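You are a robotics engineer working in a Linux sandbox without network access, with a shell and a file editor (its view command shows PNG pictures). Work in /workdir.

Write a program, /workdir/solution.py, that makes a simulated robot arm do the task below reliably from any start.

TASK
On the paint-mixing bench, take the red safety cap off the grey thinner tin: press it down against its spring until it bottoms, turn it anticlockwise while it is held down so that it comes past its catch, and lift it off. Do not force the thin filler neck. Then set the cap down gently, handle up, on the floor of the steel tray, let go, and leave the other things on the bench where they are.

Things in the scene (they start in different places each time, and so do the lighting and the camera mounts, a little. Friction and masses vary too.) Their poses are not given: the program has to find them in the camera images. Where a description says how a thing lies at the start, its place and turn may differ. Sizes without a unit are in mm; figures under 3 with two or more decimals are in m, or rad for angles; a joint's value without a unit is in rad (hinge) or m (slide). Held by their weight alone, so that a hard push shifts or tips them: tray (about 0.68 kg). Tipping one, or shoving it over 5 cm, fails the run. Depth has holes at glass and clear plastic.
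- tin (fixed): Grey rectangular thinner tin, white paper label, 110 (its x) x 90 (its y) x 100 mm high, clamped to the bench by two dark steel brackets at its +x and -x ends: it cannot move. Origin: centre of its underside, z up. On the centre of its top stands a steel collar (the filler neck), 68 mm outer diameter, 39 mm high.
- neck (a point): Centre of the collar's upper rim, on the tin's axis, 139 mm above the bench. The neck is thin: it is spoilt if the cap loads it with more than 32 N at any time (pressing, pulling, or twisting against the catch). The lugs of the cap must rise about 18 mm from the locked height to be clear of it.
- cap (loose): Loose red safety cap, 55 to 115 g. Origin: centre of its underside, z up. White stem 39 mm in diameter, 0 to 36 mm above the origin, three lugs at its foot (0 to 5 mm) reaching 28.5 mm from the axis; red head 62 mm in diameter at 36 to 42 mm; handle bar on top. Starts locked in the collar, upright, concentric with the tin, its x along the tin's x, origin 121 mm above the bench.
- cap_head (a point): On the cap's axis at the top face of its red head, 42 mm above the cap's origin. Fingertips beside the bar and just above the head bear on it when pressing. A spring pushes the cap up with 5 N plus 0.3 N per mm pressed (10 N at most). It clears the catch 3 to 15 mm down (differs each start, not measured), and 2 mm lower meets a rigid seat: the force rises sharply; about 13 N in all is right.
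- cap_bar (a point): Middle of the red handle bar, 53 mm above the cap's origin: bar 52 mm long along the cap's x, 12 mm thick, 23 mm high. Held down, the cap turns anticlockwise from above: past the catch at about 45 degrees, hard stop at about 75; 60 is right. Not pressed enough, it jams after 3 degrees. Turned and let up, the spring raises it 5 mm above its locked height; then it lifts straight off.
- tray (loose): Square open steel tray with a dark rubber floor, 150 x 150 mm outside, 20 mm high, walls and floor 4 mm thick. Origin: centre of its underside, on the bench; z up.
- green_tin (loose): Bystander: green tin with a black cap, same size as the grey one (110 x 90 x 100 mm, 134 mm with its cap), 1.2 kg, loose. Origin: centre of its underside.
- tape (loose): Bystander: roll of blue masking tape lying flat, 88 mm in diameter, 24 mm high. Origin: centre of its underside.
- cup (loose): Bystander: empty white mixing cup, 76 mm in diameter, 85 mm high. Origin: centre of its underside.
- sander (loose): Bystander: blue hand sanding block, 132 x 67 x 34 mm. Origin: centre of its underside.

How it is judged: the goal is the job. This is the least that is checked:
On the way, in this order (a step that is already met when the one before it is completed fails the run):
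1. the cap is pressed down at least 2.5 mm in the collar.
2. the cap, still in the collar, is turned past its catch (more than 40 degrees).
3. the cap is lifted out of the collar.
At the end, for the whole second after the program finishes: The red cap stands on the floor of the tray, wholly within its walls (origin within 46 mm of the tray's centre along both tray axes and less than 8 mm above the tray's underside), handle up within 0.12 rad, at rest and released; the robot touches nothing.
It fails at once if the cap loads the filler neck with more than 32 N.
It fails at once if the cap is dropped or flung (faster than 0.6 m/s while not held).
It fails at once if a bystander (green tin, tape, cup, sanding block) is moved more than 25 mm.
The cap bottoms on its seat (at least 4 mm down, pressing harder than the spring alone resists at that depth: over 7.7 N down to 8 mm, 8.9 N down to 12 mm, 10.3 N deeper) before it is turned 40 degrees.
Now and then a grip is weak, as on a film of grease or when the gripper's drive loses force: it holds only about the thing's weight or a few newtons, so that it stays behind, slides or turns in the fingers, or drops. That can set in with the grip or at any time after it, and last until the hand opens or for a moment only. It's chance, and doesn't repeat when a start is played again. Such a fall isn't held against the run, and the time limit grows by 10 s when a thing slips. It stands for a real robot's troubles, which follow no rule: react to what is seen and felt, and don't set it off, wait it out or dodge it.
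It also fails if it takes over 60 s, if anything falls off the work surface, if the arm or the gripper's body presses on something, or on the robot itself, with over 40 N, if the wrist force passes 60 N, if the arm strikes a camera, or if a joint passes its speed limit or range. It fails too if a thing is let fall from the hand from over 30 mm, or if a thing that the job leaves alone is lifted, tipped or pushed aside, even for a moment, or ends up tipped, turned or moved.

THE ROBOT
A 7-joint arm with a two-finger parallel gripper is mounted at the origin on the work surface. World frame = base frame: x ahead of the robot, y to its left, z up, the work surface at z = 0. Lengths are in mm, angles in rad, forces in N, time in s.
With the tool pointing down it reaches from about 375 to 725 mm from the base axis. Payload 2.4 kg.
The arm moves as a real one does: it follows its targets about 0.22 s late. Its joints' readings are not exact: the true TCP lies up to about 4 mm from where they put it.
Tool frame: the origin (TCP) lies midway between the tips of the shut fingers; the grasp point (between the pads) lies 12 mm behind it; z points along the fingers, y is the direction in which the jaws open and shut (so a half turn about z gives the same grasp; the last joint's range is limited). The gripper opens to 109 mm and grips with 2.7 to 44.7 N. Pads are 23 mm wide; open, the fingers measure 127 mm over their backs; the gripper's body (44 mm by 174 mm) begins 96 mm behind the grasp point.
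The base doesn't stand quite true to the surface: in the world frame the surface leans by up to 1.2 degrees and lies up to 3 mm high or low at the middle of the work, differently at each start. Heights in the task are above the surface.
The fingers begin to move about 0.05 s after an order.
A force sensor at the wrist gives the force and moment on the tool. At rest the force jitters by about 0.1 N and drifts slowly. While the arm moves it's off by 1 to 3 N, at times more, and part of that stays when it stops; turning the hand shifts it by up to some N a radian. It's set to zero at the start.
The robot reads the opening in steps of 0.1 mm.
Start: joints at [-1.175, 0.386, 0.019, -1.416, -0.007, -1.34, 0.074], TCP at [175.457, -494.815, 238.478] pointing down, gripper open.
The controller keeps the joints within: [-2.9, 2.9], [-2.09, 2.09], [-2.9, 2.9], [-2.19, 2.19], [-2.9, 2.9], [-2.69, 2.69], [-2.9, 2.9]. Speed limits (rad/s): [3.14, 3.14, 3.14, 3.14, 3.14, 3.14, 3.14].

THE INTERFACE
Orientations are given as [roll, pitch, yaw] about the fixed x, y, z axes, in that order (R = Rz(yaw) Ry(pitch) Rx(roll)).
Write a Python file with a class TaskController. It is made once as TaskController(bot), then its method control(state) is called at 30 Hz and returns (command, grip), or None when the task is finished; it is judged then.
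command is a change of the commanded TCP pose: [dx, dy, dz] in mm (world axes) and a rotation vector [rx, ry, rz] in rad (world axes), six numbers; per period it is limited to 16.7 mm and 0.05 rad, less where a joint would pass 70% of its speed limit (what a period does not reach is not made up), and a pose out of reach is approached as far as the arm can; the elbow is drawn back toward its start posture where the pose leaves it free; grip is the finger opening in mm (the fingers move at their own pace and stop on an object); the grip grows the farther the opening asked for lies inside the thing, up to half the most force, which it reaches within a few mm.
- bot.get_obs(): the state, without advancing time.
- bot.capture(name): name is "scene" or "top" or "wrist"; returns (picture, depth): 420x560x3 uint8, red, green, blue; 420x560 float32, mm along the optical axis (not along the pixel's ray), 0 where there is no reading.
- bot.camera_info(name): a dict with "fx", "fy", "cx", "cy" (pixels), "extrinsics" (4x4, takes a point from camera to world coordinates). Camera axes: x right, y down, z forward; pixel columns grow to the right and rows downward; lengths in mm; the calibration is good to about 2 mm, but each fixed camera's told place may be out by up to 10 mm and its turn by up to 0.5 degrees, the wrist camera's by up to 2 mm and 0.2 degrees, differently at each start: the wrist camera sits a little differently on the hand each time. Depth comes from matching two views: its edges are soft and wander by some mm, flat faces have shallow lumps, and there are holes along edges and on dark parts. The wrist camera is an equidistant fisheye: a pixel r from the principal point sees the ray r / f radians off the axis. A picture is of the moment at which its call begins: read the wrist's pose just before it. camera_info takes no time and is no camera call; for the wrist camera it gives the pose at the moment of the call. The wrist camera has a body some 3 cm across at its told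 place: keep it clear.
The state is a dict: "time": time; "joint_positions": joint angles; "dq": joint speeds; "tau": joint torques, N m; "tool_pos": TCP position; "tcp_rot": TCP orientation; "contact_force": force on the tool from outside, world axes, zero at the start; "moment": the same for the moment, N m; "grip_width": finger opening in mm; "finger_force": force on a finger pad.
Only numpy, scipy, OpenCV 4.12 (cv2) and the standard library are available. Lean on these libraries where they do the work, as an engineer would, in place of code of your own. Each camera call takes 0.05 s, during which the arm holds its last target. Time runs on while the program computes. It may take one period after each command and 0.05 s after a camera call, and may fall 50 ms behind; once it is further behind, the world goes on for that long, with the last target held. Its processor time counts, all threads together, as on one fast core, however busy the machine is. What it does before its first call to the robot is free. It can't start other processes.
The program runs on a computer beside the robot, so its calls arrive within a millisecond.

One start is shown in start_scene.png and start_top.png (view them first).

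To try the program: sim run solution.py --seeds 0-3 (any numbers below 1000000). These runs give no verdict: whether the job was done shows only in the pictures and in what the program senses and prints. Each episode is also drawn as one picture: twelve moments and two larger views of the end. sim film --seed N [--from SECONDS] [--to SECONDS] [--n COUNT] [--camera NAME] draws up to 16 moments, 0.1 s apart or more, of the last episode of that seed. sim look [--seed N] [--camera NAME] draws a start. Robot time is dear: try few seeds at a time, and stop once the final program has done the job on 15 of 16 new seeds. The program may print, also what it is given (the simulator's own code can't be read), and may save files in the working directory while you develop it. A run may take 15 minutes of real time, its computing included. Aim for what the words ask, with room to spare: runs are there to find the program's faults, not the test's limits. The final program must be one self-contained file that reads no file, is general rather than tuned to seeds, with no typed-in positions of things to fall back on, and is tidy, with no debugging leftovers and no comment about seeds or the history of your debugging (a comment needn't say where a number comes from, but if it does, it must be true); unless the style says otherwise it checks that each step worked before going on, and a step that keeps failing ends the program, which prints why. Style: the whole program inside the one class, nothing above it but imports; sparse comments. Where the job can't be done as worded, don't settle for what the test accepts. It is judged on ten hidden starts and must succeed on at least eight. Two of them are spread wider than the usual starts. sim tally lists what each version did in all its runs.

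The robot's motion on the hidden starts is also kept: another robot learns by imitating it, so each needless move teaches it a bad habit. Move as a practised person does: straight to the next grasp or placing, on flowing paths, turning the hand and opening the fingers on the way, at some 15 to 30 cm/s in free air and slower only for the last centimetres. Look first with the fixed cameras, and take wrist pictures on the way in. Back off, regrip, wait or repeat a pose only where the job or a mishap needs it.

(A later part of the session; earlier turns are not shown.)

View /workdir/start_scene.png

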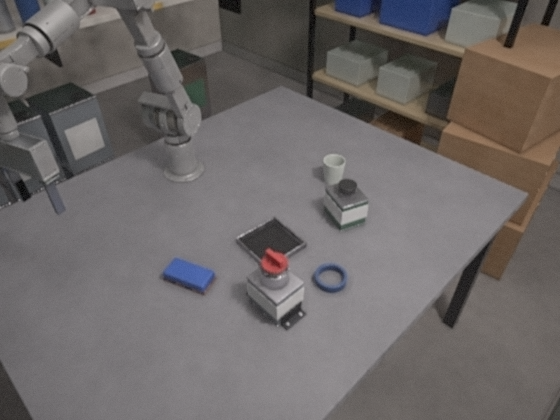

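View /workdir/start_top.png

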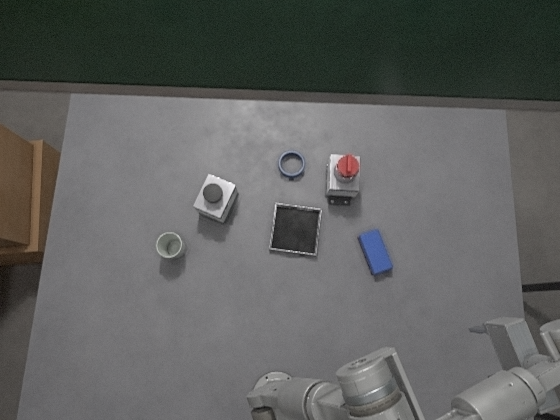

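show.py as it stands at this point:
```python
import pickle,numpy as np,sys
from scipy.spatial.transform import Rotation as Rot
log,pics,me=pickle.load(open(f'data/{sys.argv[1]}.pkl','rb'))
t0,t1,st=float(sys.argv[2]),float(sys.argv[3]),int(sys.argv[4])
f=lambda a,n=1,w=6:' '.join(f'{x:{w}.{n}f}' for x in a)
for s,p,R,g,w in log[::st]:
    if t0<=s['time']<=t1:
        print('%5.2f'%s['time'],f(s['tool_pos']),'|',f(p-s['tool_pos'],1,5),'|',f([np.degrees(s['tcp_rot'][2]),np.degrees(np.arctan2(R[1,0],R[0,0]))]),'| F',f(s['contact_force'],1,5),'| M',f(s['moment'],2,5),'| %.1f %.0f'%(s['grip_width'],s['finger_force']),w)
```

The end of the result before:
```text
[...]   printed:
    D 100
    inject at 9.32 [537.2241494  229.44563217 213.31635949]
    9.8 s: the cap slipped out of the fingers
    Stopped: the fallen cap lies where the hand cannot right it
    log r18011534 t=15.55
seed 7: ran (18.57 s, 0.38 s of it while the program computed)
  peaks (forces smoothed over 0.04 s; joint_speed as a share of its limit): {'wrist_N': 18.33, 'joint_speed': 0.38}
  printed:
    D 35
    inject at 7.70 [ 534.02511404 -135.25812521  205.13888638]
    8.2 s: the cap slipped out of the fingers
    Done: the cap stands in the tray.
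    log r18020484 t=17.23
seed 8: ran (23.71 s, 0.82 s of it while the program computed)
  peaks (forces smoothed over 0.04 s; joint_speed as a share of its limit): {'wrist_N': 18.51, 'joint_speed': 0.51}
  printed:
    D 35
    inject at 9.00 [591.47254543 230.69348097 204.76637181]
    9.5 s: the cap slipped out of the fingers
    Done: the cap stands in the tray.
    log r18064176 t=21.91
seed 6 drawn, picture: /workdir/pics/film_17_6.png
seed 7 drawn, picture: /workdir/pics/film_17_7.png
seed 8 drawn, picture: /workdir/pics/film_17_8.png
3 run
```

View /workdir/pics/film_17_6.png

View /workdir/pics/film_17_7.png

View /workdir/pics/film_17_8.png

```bash
cd /workdir; python3 show.py r17919630 6.3 9.5 3; echo;  python3 show.py r18064176 9 22 6; echo; python3 show.py r18020484 8 18 6
```

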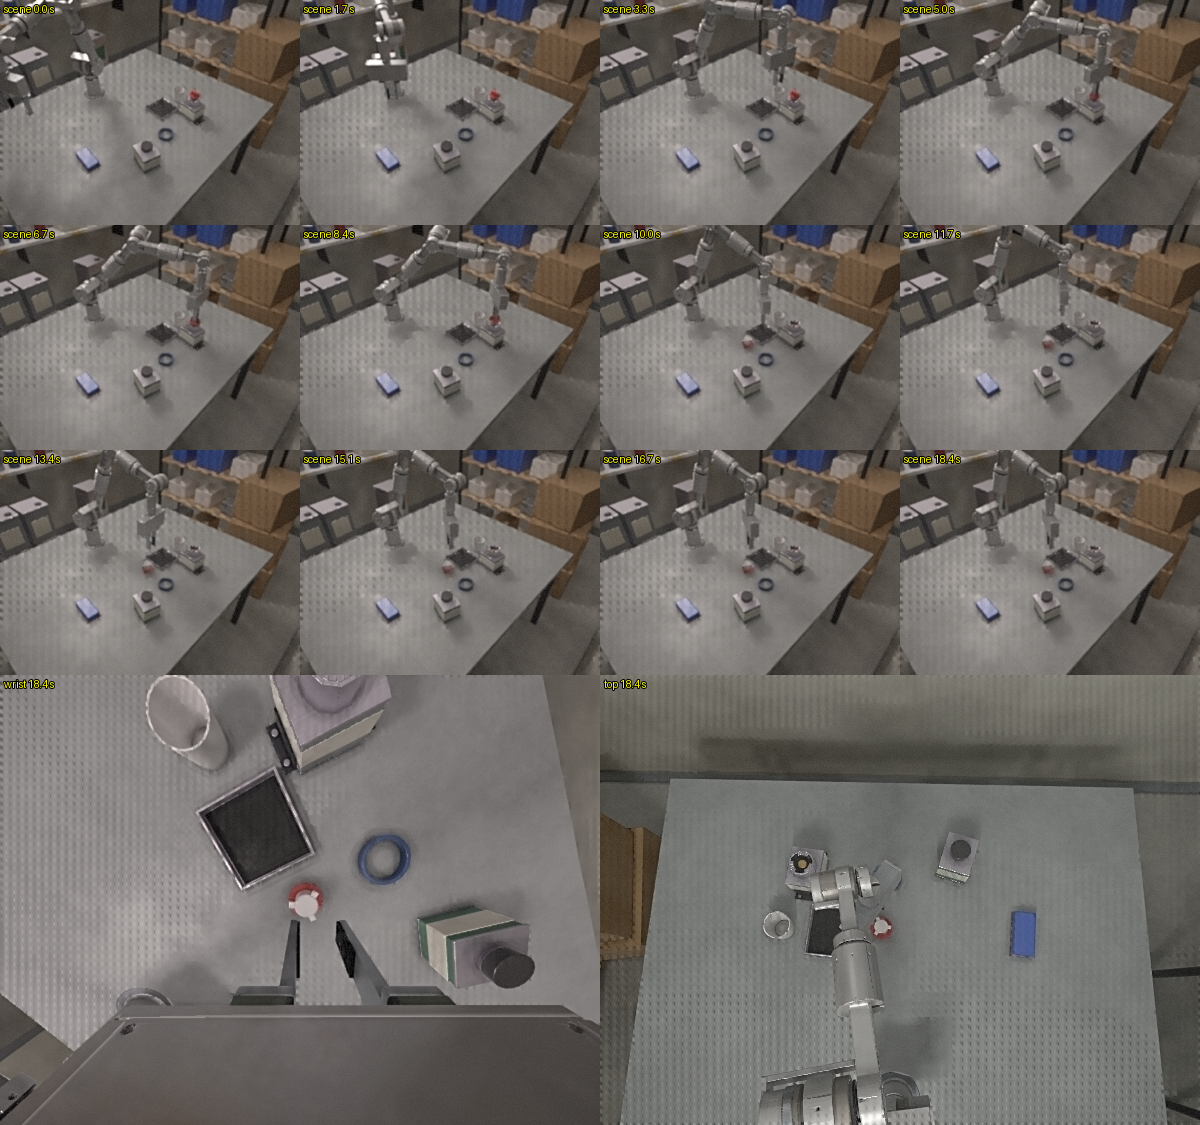

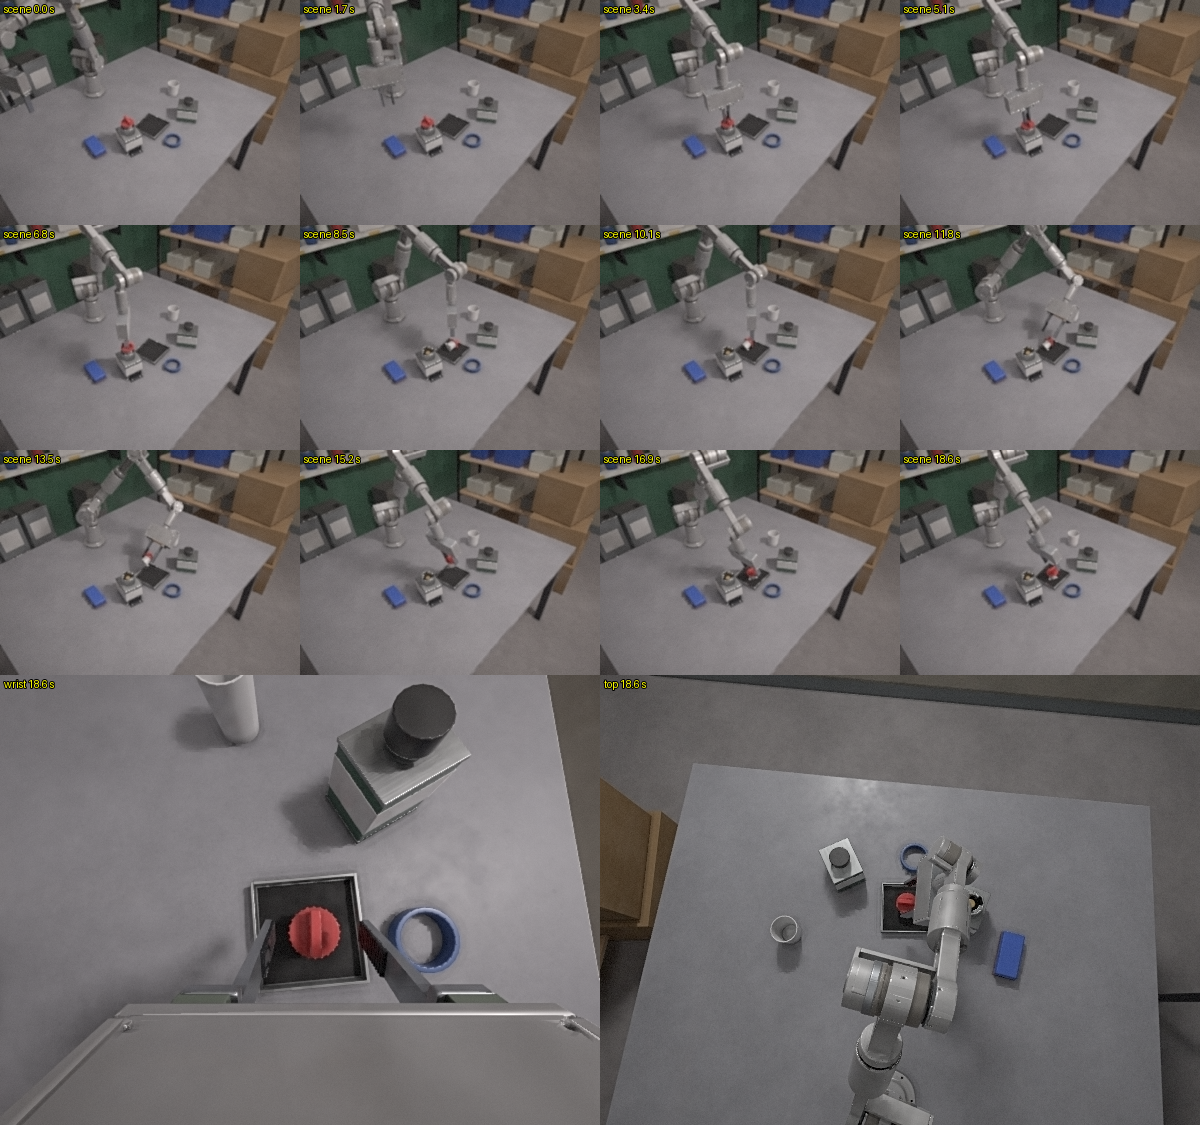

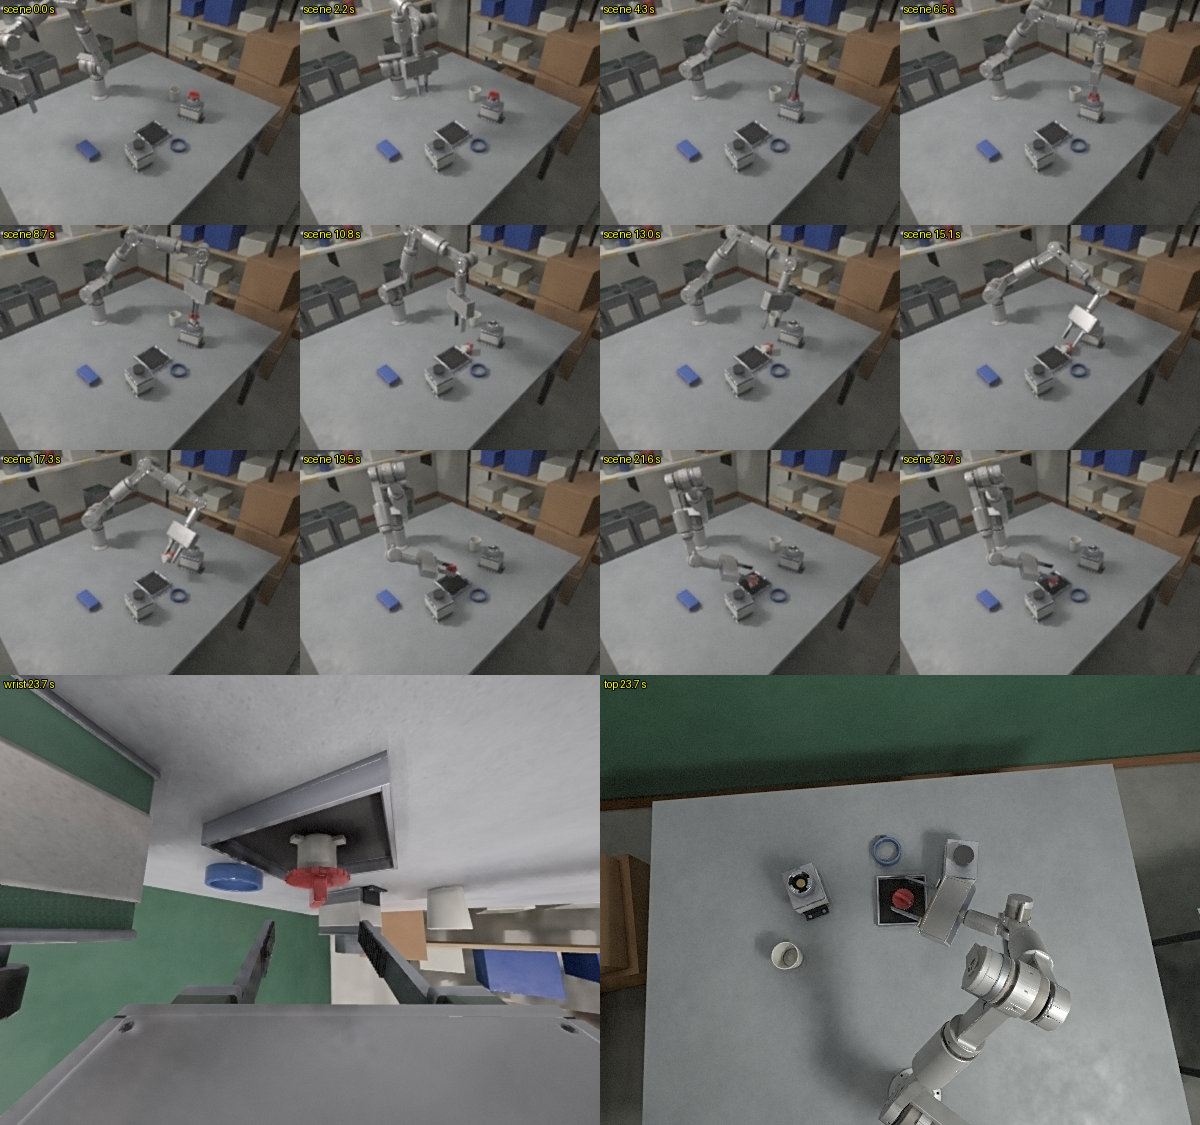

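```text
 6.35  550.0 -105.4  160.0 |  -0.3   0.1   8.7 |   47.3   47.8 | F   0.9  -1.5   2.9 | M -0.15 -0.14  0.02 | 12.0 23 move_by_bar/draw_out
 6.45  549.6 -105.1  163.1 |   0.1  -0.2   8.3 |   47.4   47.8 | F   0.5  -1.1   1.8 | M -0.14 -0.09  0.01 | 12.0 22 move_by_bar/draw_out
 6.55  548.8 -104.4  165.6 |   1.0  -1.1  10.4 |   47.5   47.8 | F  -0.2  -1.0  -0.8 | M -0.07 -0.01  0.02 | 12.0 22 move_by_bar/draw_out
 6.65  549.1 -104.8  169.3 |   0.7  -0.8  11.1 |   47.5   47.8 | F   0.9  -0.6   0.3 | M -0.08 -0.02  0.04 | 12.0 22 brake
 6.80  549.5 -105.2  175.6 |   0.3  -0.4   4.3 |   47.5   47.8 | F  -0.2  -1.1  -0.2 | M -0.07 -0.01  0.04 | 12.0 22 ease_to_rest
 6.90  549.5 -105.4  178.4 |   0.2  -0.1  -0.4 |   47.5   47.8 | F  -0.2  -0.6  -0.5 | M -0.06  0.01  0.03 | 12.0 22 ease_to_rest
 7.00  549.4 -105.4  179.0 |   0.3  -0.1  -3.1 |   47.5   47.8 | F   0.1  -0.5  -0.3 | M -0.04 -0.01  0.03 | 12.0 22 ease_to_rest
 7.10  548.9 -105.4  179.0 |   0.8  -0.0  -5.1 |   47.5   47.8 | F  -0.1  -0.8  -0.2 | M -0.06 -0.01  0.04 | 12.0 22 ease_to_rest
 7.20  549.8 -105.5  178.8 |  -0.1   0.1  -6.9 |   47.4   47.8 | F  -0.8  -0.5   0.4 | M -0.05  0.05  0.04 | 12.0 22 ease_to_rest
 7.30  550.7 -105.6  177.2 |  -0.9   0.2  -7.2 |   47.4   47.8 | F  -0.4  -0.9   0.2 | M -0.04  0.05  0.03 | 12.0 22 ease_to_rest
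 7.40  550.4 -105.5  174.4 |  -0.7   0.2  -6.4 |   47.4   47.8 | F   0.2  -1.8   0.2 | M -0.08  0.00  0.03 | 12.0 22 ease_to_rest
 7.50  550.1 -105.4  171.7 |  -0.4   0.2  -5.7 |   47.4   47.8 | F   0.8  -0.7   0.2 | M -0.04 -0.01  0.01 | 12.0 22 ease_to_rest
 7.60  550.0 -105.4  169.2 |   0.0  -0.0   0.8 |   47.4   47.5 | F  -0.1  -0.9  -0.3 | M -0.06  0.01  0.03 | 12.0 22 ease_to_rest/relax/hold
 7.70  549.6 -105.3  168.1 |   0.4  -0.1   1.9 |   47.4   47.5 | F  -0.0  -1.1  -0.1 | M -0.06 -0.01  0.04 | 12.0 22 ease_to_rest/relax/hold
 7.80  549.3 -105.2  168.1 |   0.7  -0.2   1.9 |   47.3   47.5 | F  -0.1  -0.7   0.0 | M -0.06  0.01  0.03 | 12.0 22 let_go/hold
 7.90  549.4 -105.3  168.8 |   0.6  -0.1   1.2 |   47.2   47.5 | F   0.2  -0.6  -0.0 | M -0.05  0.00  0.04 | 13.5 0 let_go/hold
 8.00  549.4 -105.3  169.4 |   0.6  -0.1  -0.0 |   47.2   47.5 | F   0.2  -0.6  -0.3 | M -0.05 -0.00  0.03 | 24.3 0 move_by_bar/reach_for_bar/reach/travel
 8.15  549.4 -105.3  169.7 |   0.4  -0.2  -6.2 |   47.2   47.8 | F  -0.0  -0.7   0.2 | M -0.05  0.01  0.02 | 35.4 0 move_by_bar/reach_for_bar/reach/travel
 8.25  550.6 -105.6  168.7 |  -0.8   0.1  -5.4 |   47.3   47.8 | F   0.2   0.0   0.2 | M -0.04 -0.00  0.01 | 35.9 0 move_by_bar/reach_for_bar/reach/hold
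 8.35  551.7 -105.7  166.5 |  -2.0   0.2  -3.2 |   47.4   47.8 | F   0.4  -0.6   0.1 | M -0.05 -0.01  0.02 | 35.5 0 move_by_bar/close_fingers
 8.45  550.9 -105.6  164.8 |  -1.1   0.1  -1.6 |   47.4   47.8 | F   0.3  -0.4  -0.2 | M -0.04 -0.01  0.01 | 24.7 0 move_by_bar/close_fingers
 8.55  549.6 -105.5  164.1 |   0.2   0.0  -0.8 |   47.5   47.8 | F  -0.2  -0.3   2.1 | M  0.02  0.07  0.01 | 12.0 22 move_by_bar/close_fingers
 8.65  549.7 -105.5  164.0 |   0.1  -0.0   1.3 |   47.5   47.8 | F  -0.2  -0.3   2.5 | M  0.02  0.13  0.02 | 12.0 22 move_by_bar/draw_out
 8.75  549.6 -105.5  163.9 |   0.2  -0.1   6.0 |   47.5   47.8 | F   0.4  -0.7   2.5 | M -0.01 -0.00  0.01 | 12.0 22 move_by_bar/draw_out
 8.85  549.5 -105.4  164.2 |   0.3  -0.4  10.7 |   47.5   47.8 | F   0.2  -0.9  -1.1 | M -0.05  0.01  0.03 | 12.0 22 move_by_bar/draw_out
 8.95  549.3 -105.4  166.5 |   0.6  -0.4  13.5 |   47.5   47.8 | F   0.1  -0.3  -1.0 | M -0.07 -0.02  0.04 | 12.0 22 move_by_bar/draw_out
 9.05  549.2 -105.5  170.5 |   0.6  -0.4  15.1 |   47.5   47.8 | F  -0.2  -0.7  -0.7 | M -0.04  0.01  0.03 | 12.0 22 move_by_bar/carry/travel
 9.20  549.7 -105.8  178.4 |  -0.4   4.2  19.0 |   47.5   47.8 | F   0.1  -1.0  -1.1 | M -0.05 -0.02  0.02 | 12.0 22 move_by_bar/carry/travel
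 9.30  549.5 -105.6  185.2 |  -2.5  21.7  15.9 |   47.5   47.8 | F  -0.1  -1.2  -0.9 | M -0.09  0.01  0.03 | 12.0 22 move_by_bar/carry/travel
 9.40  548.6 -103.3  192.7 |  -4.7  43.3  10.7 |   47.1   47.8 | F   0.9  -0.6  -1.9 | M -0.09 -0.09  0.01 | 12.0 22 move_by_bar/carry/travel
 9.50  546.6  -91.9  199.1 |  -6.3  59.7   5.7 |   47.1   47.8 | F  -0.2  -3.2  -0.6 | M -0.23 -0.00  0.03 | 12.0 22 move_by_bar/carry/travel

 9.00  591.5  230.7  204.8 | -10.6 -63.7   2.8 |   76.6   76.2 | F   1.4   0.9  -0.8 | M  0.03 -0.02 -0.01 | 12.0 22 move_by_bar/carry/travel
 9.20  584.1  179.1  208.8 | -12.8 -67.3  -1.0 |   76.5   76.2 | F   0.6   1.2  -0.9 | M  0.01 -0.00  0.01 | 12.0 22 move_by_bar/carry/travel
 9.40  575.0  124.2  209.5 | -13.3 -67.4  -7.2 |   76.5   76.2 | F   2.7   1.0   0.2 | M  0.00 -0.01 -0.02 | 9.0 0 move_by_bar/carry/travel
 9.60  564.9   69.3  205.1 |  -7.8 -38.7  -8.8 |   76.3   76.2 | F   1.1   2.1   1.6 | M  0.00 -0.01  0.01 | 0.5 0 brake
 9.80  558.8   35.0  199.4 |  -2.0  -6.2  -3.6 |   75.8   76.2 | F   1.4   0.0   0.6 | M -0.06  0.00  0.01 | 3.6 0 let_go/hold
10.05  557.0   31.7  196.4 |  -0.2  -2.9  -0.6 |   76.4   76.2 | F   0.9   1.2  -0.3 | M  0.00 -0.01 -0.01 | 34.2 0 find_cap_again/watch_settle/hold
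10.62  556.7   27.9  196.3 |   0.2   1.0   2.6 |   76.2   76.2 | F   1.2   1.2   0.3 | M -0.01 -0.00 -0.01 | 36.0 0 move_by_head/reach/travel
10.82  555.8   28.6  197.5 |   1.5   2.1  10.3 |   76.3   76.2 | F   1.0   1.0  -0.2 | M -0.00 -0.01 -0.00 | 56.7 0 move_by_head/reach/travel
11.03  556.9   30.5  204.9 |   1.5   6.0   9.5 |   76.3   75.1 | F   1.0   1.3  -0.5 | M -0.01 -0.02  0.00 | 82.0 0 move_by_head/reach/travel
11.22  558.0   36.0  212.6 |   1.9   9.3   3.2 |   75.2   71.5 | F   0.6   1.2  -0.0 | M  0.02 -0.01  0.00 | 84.0 0 move_by_head/reach/travel
11.43  559.5   44.1  217.4 |   2.0  10.2  -1.7 |   72.1   65.7 | F   0.7   1.4   0.2 | M  0.02  0.00  0.01 | 84.0 0 move_by_head/reach/travel
11.62  561.0   53.0  217.9 |   2.1  10.3  -2.2 |   66.8   57.9 | F   1.6   1.2  -0.7 | M  0.02 -0.01 -0.00 | 84.0 0 move_by_head/reach/travel
11.82  563.7   62.4  217.9 |   0.9  10.0  -2.4 |   59.5   48.5 | F   0.6   0.2   0.3 | M  0.03  0.00 -0.00 | 84.0 0 move_by_head/reach/travel
12.03  565.3   71.3  217.2 |   0.3   6.8  -8.3 |   50.4   37.6 | F   1.5   0.3   0.1 | M  0.07 -0.01 -0.00 | 84.0 0 move_by_head/reach/travel
12.22  566.3   78.3  211.9 |  -0.3   2.5 -11.7 |   40.0   25.6 | F   1.1   0.6  -0.5 | M  0.10 -0.03 -0.01 | 84.0 0 move_by_head/reach/travel
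12.43  566.6   82.8  203.7 |  -0.5  -0.5 -12.5 |   28.3   12.8 | F   1.4   0.5   0.0 | M  0.13 -0.02 -0.02 | 84.0 0 move_by_head/reach/travel
12.62  566.8   85.6  194.7 |  -0.5  -2.2 -12.6 |   15.9   -0.1 | F   0.7   0.8   0.2 | M  0.16 -0.03 -0.01 | 84.0 0 move_by_head/reach/travel
12.82  566.8   87.4  185.5 |  -0.6  -3.3 -12.5 |    3.0  -12.9 | F   1.2   0.6   0.7 | M  0.20 -0.03 -0.02 | 84.0 0 move_by_head/reach/travel
13.03  566.9   88.3  176.3 |  -0.6  -3.7 -12.4 |   -9.8  -25.1 | F   1.8  -1.4  -1.2 | M  0.22 -0.05 -0.01 | 84.0 0 move_by_head/reach/travel
13.22  566.9   89.0  167.0 |  -0.7  -4.0 -12.2 |  -22.3  -36.8 | F   0.7   0.1  -1.0 | M  0.24 -0.05 -0.01 | 84.0 0 move_by_head/reach/travel
13.43  566.9   89.5  157.7 |  -0.7  -4.3 -12.1 |  -34.1  -48.1 | F  -0.1   0.3   0.7 | M  0.29 -0.06 -0.01 | 84.0 0 move_by_head/reach/travel
13.62  566.9   89.9  148.5 |  -0.8  -4.6 -11.9 |  -45.5  -58.9 | F   0.9   0.3   1.8 | M  0.32 -0.06 -0.02 | 84.0 0 move_by_head/reach/travel
13.82  566.8   90.1  139.2 |  -0.8  -4.8 -11.8 |  -56.4  -69.4 | F   1.1   0.8   0.8 | M  0.34 -0.06 -0.03 | 84.0 0 move_by_head/reach/travel
14.03  566.7   90.2  130.0 |  -0.8  -5.0 -11.7 |  -66.9  -79.2 | F  -0.1   1.5   1.5 | M  0.38 -0.07  0.00 | 84.0 0 move_by_head/reach/travel
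14.22  566.6   90.3  120.7 |  -0.8  -5.1 -11.6 |  -76.8  -87.9 | F   0.6   0.4   0.8 | M  0.39 -0.07  0.01 | 84.0 0 move_by_head/reach/travel
14.43  566.5   90.3  111.5 |  -0.8  -5.1 -11.5 |  -85.7  -94.7 | F   0.5   0.2   0.4 | M  0.40 -0.09  0.00 | 84.0 0 move_by_head/reach/travel
14.62  566.2   90.0  102.8 |  -0.6  -4.8 -11.8 |  -92.9  -99.0 | F   0.2   0.6  -0.4 | M  0.41 -0.08 -0.01 | 84.0 0 move_by_head/reach/travel
14.82  567.6   90.0   95.0 |  -2.1  -4.8 -13.9 |  -97.8 -100.1 | F  -0.0   1.6  -0.3 | M  0.42 -0.09  0.01 | 84.0 0 move_by_head/reach/travel
15.03  566.7   89.1   83.5 |  -1.4  -4.0 -29.0 |  -99.5 -100.1 | F   0.3  -0.3   1.5 | M  0.41 -0.08  0.00 | 84.0 0 move_by_head/reach/travel
15.22  565.9   86.4   59.6 |  -0.9  -1.4 -30.8 |  -99.9 -100.1 | F   0.3   1.0  -0.7 | M  0.43 -0.09  0.01 | 84.0 0 move_by_head/reach/travel
15.43  565.2   85.2   34.6 |  -0.3  -0.2 -15.3 | -100.0 -100.1 | F  -0.1   1.0  -0.1 | M  0.43 -0.09 -0.00 | 84.0 0 move_by_head/reach/hold
15.62  564.9   84.9   22.5 |  -0.1   0.1  -3.2 | -100.0 -100.1 | F   0.1   1.2   0.6 | M  0.44 -0.09  0.01 | 84.0 0 move_by_head/close_fingers
15.82  564.5   84.6   18.5 |   0.3   0.5   0.8 |  -99.9 -100.1 | F   0.2   0.5   0.9 | M  0.46 -0.01 -0.07 | 63.3 1 move_by_head/close_fingers
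16.07  564.7   84.8   18.3 |   0.3   0.3  12.5 |  -99.7 -100.1 | F   0.3   0.2  -0.5 | M  0.43 -0.11  0.02 | 61.2 22 move_by_head/carry/travel
16.27  564.0   84.6   28.1 |   1.2   0.5  22.8 |  -99.8 -100.1 | F   0.2   1.0  -1.1 | M  0.55 -0.12  0.00 | 61.2 22 move_by_head/carry/travel
16.48  564.5   84.9   46.9 |   0.9   0.2  24.3 |  -99.9 -100.1 | F  -0.3   2.1  -1.0 | M  0.56 -0.12  0.02 | 61.2 22 move_by_head/carry/travel
16.68  565.2   85.2   67.1 |   0.4   0.0  24.4 |  -99.9 -100.1 | F  -0.6   0.4  -0.6 | M  0.55 -0.11 -0.01 | 61.2 22 move_by_head/carry/travel
16.88  565.6   85.2   87.3 |   0.2   0.0  24.4 | -100.0 -100.2 | F   0.2   1.0  -1.2 | M  0.54 -0.11  0.01 | 61.2 22 move_by_head/carry/travel
17.07  565.8   85.6  107.3 |   0.3  -0.3  24.8 | -100.2 -101.6 | F   0.1   1.4  -0.1 | M  0.54 -0.08 -0.00 | 61.2 22 move_by_head/carry/travel
17.27  567.2   85.8  128.7 |  -1.0  -0.4  23.6 | -101.4 -103.8 | F   0.1   1.0  -0.2 | M  0.53 -0.09  0.01 | 61.2 22 move_by_head/carry/travel
17.48  567.4   85.4  149.0 |  -1.0  -0.1  23.6 | -103.3 -105.9 | F  -0.0  -1.1  -1.6 | M  0.43 -0.06  0.01 | 61.2 22 move_by_head/carry/travel
17.68  567.4   85.0  169.1 |  -0.7   0.4  23.8 | -105.4 -107.9 | F  -0.7   1.4  -0.2 | M  0.30  0.00  0.01 | 61.2 22 move_by_head/carry/travel
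17.88  567.0   84.5  188.6 |  -1.8 -11.7  16.4 | -107.3 -109.6 | F  -0.8   2.9  -2.1 | M  0.17  0.05  0.01 | 61.2 22 move_by_head/carry/travel
18.07  563.3   74.5  200.7 |  -0.8 -21.7   6.4 | -109.0 -111.2 | F   0.4   1.0  -0.1 | M -0.01  0.12  0.01 | 61.2 22 move_by_head/carry/travel
18.27  559.1   56.7  203.8 |   0.9 -24.1   2.9 | -110.5 -113.0 | F   0.5   1.7  -0.4 | M -0.14  0.19  0.03 | 61.2 22 move_by_head/carry/travel
18.48  555.3   34.9  203.7 |   2.3 -20.3  -5.4 | -112.4 -115.2 | F  -1.6  -0.6  -0.6 | M -0.34  0.29  0.03 | 61.2 22 move_by_head/carry/travel
18.68  553.9   13.3  196.8 |   2.1 -10.0 -15.0 | -114.8 -118.0 | F   0.7   0.6  -1.6 | M -0.53  0.33 -0.02 | 61.2 22 move_by_head/carry/travel
18.88  553.1    0.6  182.7 |   1.9  -3.0 -20.2 | -117.1 -120.7 | F   0.5  -0.2  -0.9 | M -0.58  0.36  0.02 | 61.2 22 move_by_head/carry/travel
19.07  552.9   -7.2  165.0 |   1.5   2.5 -22.7 | -119.5 -122.0 | F  -1.0   0.0   0.2 | M -0.64  0.37  0.01 | 61.2 22 move_by_head/carry/travel
19.27  552.8  -10.8  145.6 |   1.2   5.6 -37.6 | -120.9 -122.0 | F   0.0   0.8  -1.3 | M -0.61  0.38  0.03 | 61.2 22 move_by_head/carry/travel
19.48  553.0  -11.7  114.8 |   0.6   6.5 -45.4 | -121.0 -122.0 | F  -0.4   1.6   0.1 | M -0.65  0.38  0.01 | 61.2 22 move_by_head/carry/travel
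19.73  552.7  -11.8   72.7 |   0.7   6.5 -26.3 | -121.2 -122.0 | F  -0.5   1.7  -0.6 | M -0.68  0.40  0.02 | 61.2 22 move_by_head/carry/travel
19.93  553.2   -8.1   52.1 |   0.2   2.8 -11.7 | -121.5 -122.0 | F   0.3   1.0  -1.3 | M -0.67  0.41  0.02 | 61.2 22 move_by_head/carry/set_down
20.12  553.2   -6.1   42.6 |   0.1   0.8  -4.2 | -121.7 -122.0 | F  -0.2   0.9  -1.2 | M -0.67  0.39  0.01 | 61.2 22 move_by_head/carry/set_down
20.32  553.4   -5.5   39.2 |  -0.1   0.2  -2.8 | -121.8 -122.0 | F  -0.1   0.0  -0.9 | M -0.66  0.39  0.01 | 61.2 22 move_by_head/carry/set_down
20.52  553.6   -5.4   37.0 |  -0.3   0.1  -2.6 | -121.9 -122.0 | F  -0.6   0.5  -1.6 | M -0.65  0.38  0.01 | 61.2 22 move_by_head/carry/set_down
20.73  553.8   -4.8   36.1 |  -0.5  -0.5   0.3 | -122.2 -122.0 | F  -0.7   0.2   2.6 | M -0.08  0.13  0.04 | 61.2 22 move_by_head/carry/set_down
20.93  553.1   -5.3   34.1 |   0.2   0.0   2.9 | -122.0 -122.0 | F   0.3   0.8  -0.7 | M -0.53  0.29 -0.02 | 72.5 0 move_by_head/carry/set_down/rise_by/travel
21.12  552.7   -5.0   35.9 |   0.9  -0.4  19.2 | -122.3 -122.0 | F  -0.7   0.6  -1.0 | M -0.53  0.33  0.00 | 83.8 0 move_by_head/carry/set_down/rise_by/travel
21.32  553.4   -5.5   52.2 |   0.4   0.0  28.5 | -122.1 -122.0 | F  -0.3   1.4   0.4 | M -0.51  0.31  0.01 | 84.0 0 move_by_head/carry/set_down/rise_by/travel
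21.52  554.1   -6.3   75.1 |  -0.2   0.8  14.9 | -121.8 -122.0 | F  -0.6   0.3  -0.1 | M -0.50  0.30  0.01 | 84.0 0 move_by_head/carry/set_down/rise_by/travel
21.77  554.0   -5.8   88.5 |  -0.0   0.3   2.8 | -121.8 -122.0 | F   0.0   0.5  -0.5 | M -0.49  0.28  0.03 | 84.0 0 find_cap_again/watch_settle/hold

 8.00  535.9  -54.2  204.1 |  -0.8  50.4 -35.9 |   44.1   44.0 | F  -1.3  -0.5   2.4 | M -0.01  0.04 -0.00 | 16.0 0 move_by_bar/carry/travel
 8.20  537.0  -10.6  177.1 |  -1.6  13.1 -54.2 |   44.1   44.0 | F  -0.6   1.0  -0.6 | M  0.04  0.05  0.01 | 1.2 0 brake
 8.40  536.7    3.5  138.1 |  -1.2  -0.8 -22.6 |   44.1   44.0 | F  -1.4   0.5  -1.1 | M  0.01  0.04  0.01 | 0.5 0 let_go/hold
 8.60  536.1    4.0  121.6 |  -0.6  -1.3  -6.1 |   44.0   44.0 | F  -0.7   0.1   0.5 | M -0.03  0.06  0.01 | 21.2 0 let_go/hold
 8.85  535.7    2.8  116.6 |  -0.2  -0.2  -1.1 |   43.8   44.0 | F  -0.6   0.2  -0.2 | M -0.02  0.05  0.00 | 35.9 0 find_cap_again/watch_settle/hold
 9.10  535.0    2.6  115.4 |   0.4   0.1   0.1 |   43.8   44.0 | F  -0.6   0.2  -0.5 | M -0.00  0.05  0.00 | 36.0 0 find_cap_again/watch_settle/hold
 9.35  534.3    2.5  114.8 |   1.2   0.1   0.7 |   43.8   44.0 | F  -0.9  -0.0  -0.2 | M -0.02  0.05  0.01 | 36.0 0 find_cap_again/watch_settle/hold
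 9.60  535.1    2.6  115.3 |   0.4   0.0   0.2 |   43.8   44.0 | F  -1.1   0.5   0.3 | M -0.01  0.05  0.00 | 36.0 0 find_cap_again/watch_settle/hold
10.18  535.5    2.6  116.0 |  -0.3  -0.3  16.1 |   43.8   44.1 | F  -0.9  -0.1  -0.4 | M -0.03  0.05  0.01 | 47.3 0 move_by_head/reach/travel
10.38  534.8    2.3  128.2 |  -1.4   0.0  28.2 |   44.0   47.0 | F  -2.0  -0.5  -0.1 | M -0.01  0.06  0.01 | 76.2 0 move_by_head/reach/travel
10.57  533.7   -1.0  151.3 |  -6.4   4.4  28.4 |   46.3   53.1 | F  -0.8  -1.0   1.7 | M -0.04  0.05  0.01 | 83.8 0 move_by_head/reach/travel
10.78  528.6    2.5  173.0 | -23.8   6.8   9.6 |   51.9   60.7 | F  -1.4  -0.9   1.0 | M  0.03  0.05  0.01 | 84.0 0 move_by_head/reach/travel
10.97  510.3    8.6  180.3 | -21.3   5.0 -10.8 |   59.0   68.8 | F   0.3   0.1  -0.7 | M  0.17  0.04  0.00 | 84.0 0 move_by_head/reach/travel
11.18  494.8   15.7  172.0 |  -8.6  -0.8 -26.6 |   67.0   77.2 | F  -1.8   0.9   0.5 | M  0.27  0.07 -0.00 | 84.0 0 move_by_head/reach/travel
11.38  489.3   17.8  150.5 |  -3.8  -2.2 -29.4 |   75.0   85.0 | F  -1.7   0.8  -1.1 | M  0.38  0.05  0.00 | 84.0 0 move_by_head/reach/travel
11.57  488.2   19.3  126.5 |  -2.6  -3.2 -29.7 |   82.6   89.7 | F  -1.0  -0.2  -0.5 | M  0.44  0.07  0.01 | 84.0 0 move_by_head/reach/travel
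11.78  488.1   20.1  102.5 |  -2.3  -3.4 -36.0 |   87.9   90.0 | F  -1.7  -0.8  -1.5 | M  0.48  0.06  0.00 | 84.0 0 move_by_head/reach/travel
11.97  488.3   20.1   73.8 |  -2.3  -2.9 -35.3 |   89.4   90.0 | F  -0.1   1.0   0.1 | M  0.48  0.05 -0.00 | 84.0 0 move_by_head/reach/travel
12.18  487.0   18.4   45.5 |  -0.9  -1.0 -19.5 |   89.7   90.0 | F  -1.4   0.3  -0.4 | M  0.49  0.06 -0.01 | 84.0 0 move_by_head/reach/travel
12.38  486.7   17.7   30.5 |  -0.6  -0.2  -4.5 |   89.8   90.0 | F  -1.1   0.2  -0.2 | M  0.48  0.06  0.01 | 84.0 0 move_by_head/close_fingers
12.57  485.8   17.1   26.8 |   0.2   0.3  -0.8 |   89.7   90.0 | F  -1.0  -0.1  -0.0 | M  0.49  0.07 -0.01 | 68.1 0 move_by_head/close_fingers
12.82  485.3   16.8   26.6 |   0.7   0.5   9.9 |   89.8   90.0 | F  -1.8   0.4   2.0 | M  0.22  0.26 -0.16 | 61.2 22 move_by_head/carry/travel
13.03  485.5   17.5   33.4 |   0.3  -0.7  29.9 |   90.0   90.0 | F  -0.0   0.4  -0.6 | M  0.66  0.03  0.02 | 61.2 22 move_by_head/carry/travel
13.22  485.9   16.9   57.9 |  -0.3  -0.6  32.7 |   89.8   90.0 | F  -1.4  -0.2  -1.5 | M  0.62  0.05 -0.02 | 61.2 22 move_by_head/carry/travel
13.43  486.0   16.4   85.1 |  -0.5  -0.7  32.6 |   89.7   90.0 | F  -1.4  -0.6  -1.7 | M  0.62  0.05 -0.00 | 61.2 22 move_by_head/carry/travel
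13.62  485.6   16.9  111.9 |  -0.3  -1.7  32.9 |   89.8   90.1 | F  -0.8   0.3  -1.6 | M  0.64  0.06 -0.00 | 61.2 22 move_by_head/carry/travel
13.82  484.8   15.6  139.4 |   0.4  -0.9  32.6 |   89.8   90.1 | F  -1.5  -0.2  -0.7 | M  0.57  0.06 -0.00 | 61.2 22 move_by_head/carry/travel
14.03  483.7   14.5  165.7 |   1.3  -0.3  33.4 |   89.9   90.2 | F  -2.0  -0.5  -1.8 | M  0.47  0.04  0.00 | 61.2 22 move_by_head/carry/travel
14.22  483.3   13.0  191.4 |  21.4  -2.6  20.4 |   89.9   90.3 | F  -3.1   0.6   0.4 | M  0.31  0.08 -0.02 | 61.2 22 move_by_head/carry/travel
14.43  497.5   10.8  205.3 |  28.4  -3.7  -6.2 |   89.9   90.4 | F  -1.0   0.1  -1.5 | M  0.12  0.04 -0.00 | 61.2 22 move_by_head/carry/travel
14.62  516.7    7.9  199.9 |  16.1  -1.5 -26.8 |   90.2   90.4 | F  -0.8   0.0  -1.7 | M -0.07  0.02  0.00 | 61.2 22 move_by_head/carry/travel
14.82  528.5    4.6  179.1 |   6.5   1.9 -33.1 |   90.3   90.5 | F  -0.1   0.7  -0.4 | M -0.19 -0.00  0.02 | 61.2 22 move_by_head/carry/travel
15.03  533.5   -1.4  153.8 |   1.9   8.5 -39.0 |   89.8   90.5 | F  -1.1  -0.7  -0.9 | M -0.32  0.04 -0.00 | 61.2 22 move_by_head/carry/travel
15.22  536.0    2.0  123.0 |  -0.4   5.9 -48.8 |   90.1   90.5 | F   0.4  -1.2  -0.2 | M -0.35  0.05  0.01 | 61.2 22 move_by_head/carry/travel
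15.43  536.7    6.4   86.0 |  -0.9   2.0 -38.4 |   90.7   90.5 | F  -0.9   0.1  -1.4 | M -0.36  0.04  0.02 | 61.2 22 move_by_head/carry/travel
15.62  536.8    7.4   57.1 |  -1.0   1.2 -20.8 |   90.6   90.5 | F  -1.0  -1.1  -1.7 | M -0.34  0.04  0.02 | 61.2 22 move_by_head/carry/travel
15.82  536.2    8.3   41.1 |  -0.3   0.4  -6.8 |   90.4   90.5 | F  -0.7  -0.8  -1.4 | M -0.36  0.05  0.02 | 61.2 22 move_by_head/carry/set_down
16.02  536.0    8.4   35.7 |  -0.2   0.3  -3.4 |   90.3   90.5 | F  -1.3  -0.4  -0.4 | M -0.35  0.05  0.00 | 61.2 22 move_by_head/carry/set_down
16.23  536.0    8.6   33.0 |  -0.1   0.1  -2.7 |   90.3   90.5 | F  -0.9  -0.9   0.1 | M -0.29  0.06  0.01 | 61.2 22 move_by_head/carry/set_down
16.43  536.8    8.0   32.0 |  -1.0   0.6   1.0 |   90.2   90.5 | F   0.7  -1.8  -0.6 | M -0.39 -0.06 -0.04 | 64.3 0 move_by_head/carry/set_down/let_go/hold
16.62  535.6    9.0   32.0 |   0.2  -0.4  11.1 |   90.3   90.5 | F  -0.8  -0.3  -0.2 | M -0.28  0.02  0.01 | 83.2 0 move_by_head/carry/set_down/rise_by/travel
16.82  533.6    9.3   40.4 |   1.9  -1.1  30.2 |   90.2   90.5 | F  -0.5   0.2  -0.2 | M -0.29  0.03  0.01 | 84.0 0 move_by_head/carry/set_down/rise_by/travel
17.02  535.4    8.8   64.6 |   0.0  -0.8  20.3 |   90.3   90.5 | F  -0.4  -0.6  -0.2 | M -0.27  0.03  0.01 | 84.0 0 move_by_head/carry/set_down/rise_by/travel
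17.23  535.6    8.1   80.9 |  -0.2  -0.1   7.1 |   90.3   90.5 | F  -0.7  -0.3   0.8 | M -0.27  0.03  0.00 | 84.0 0
```

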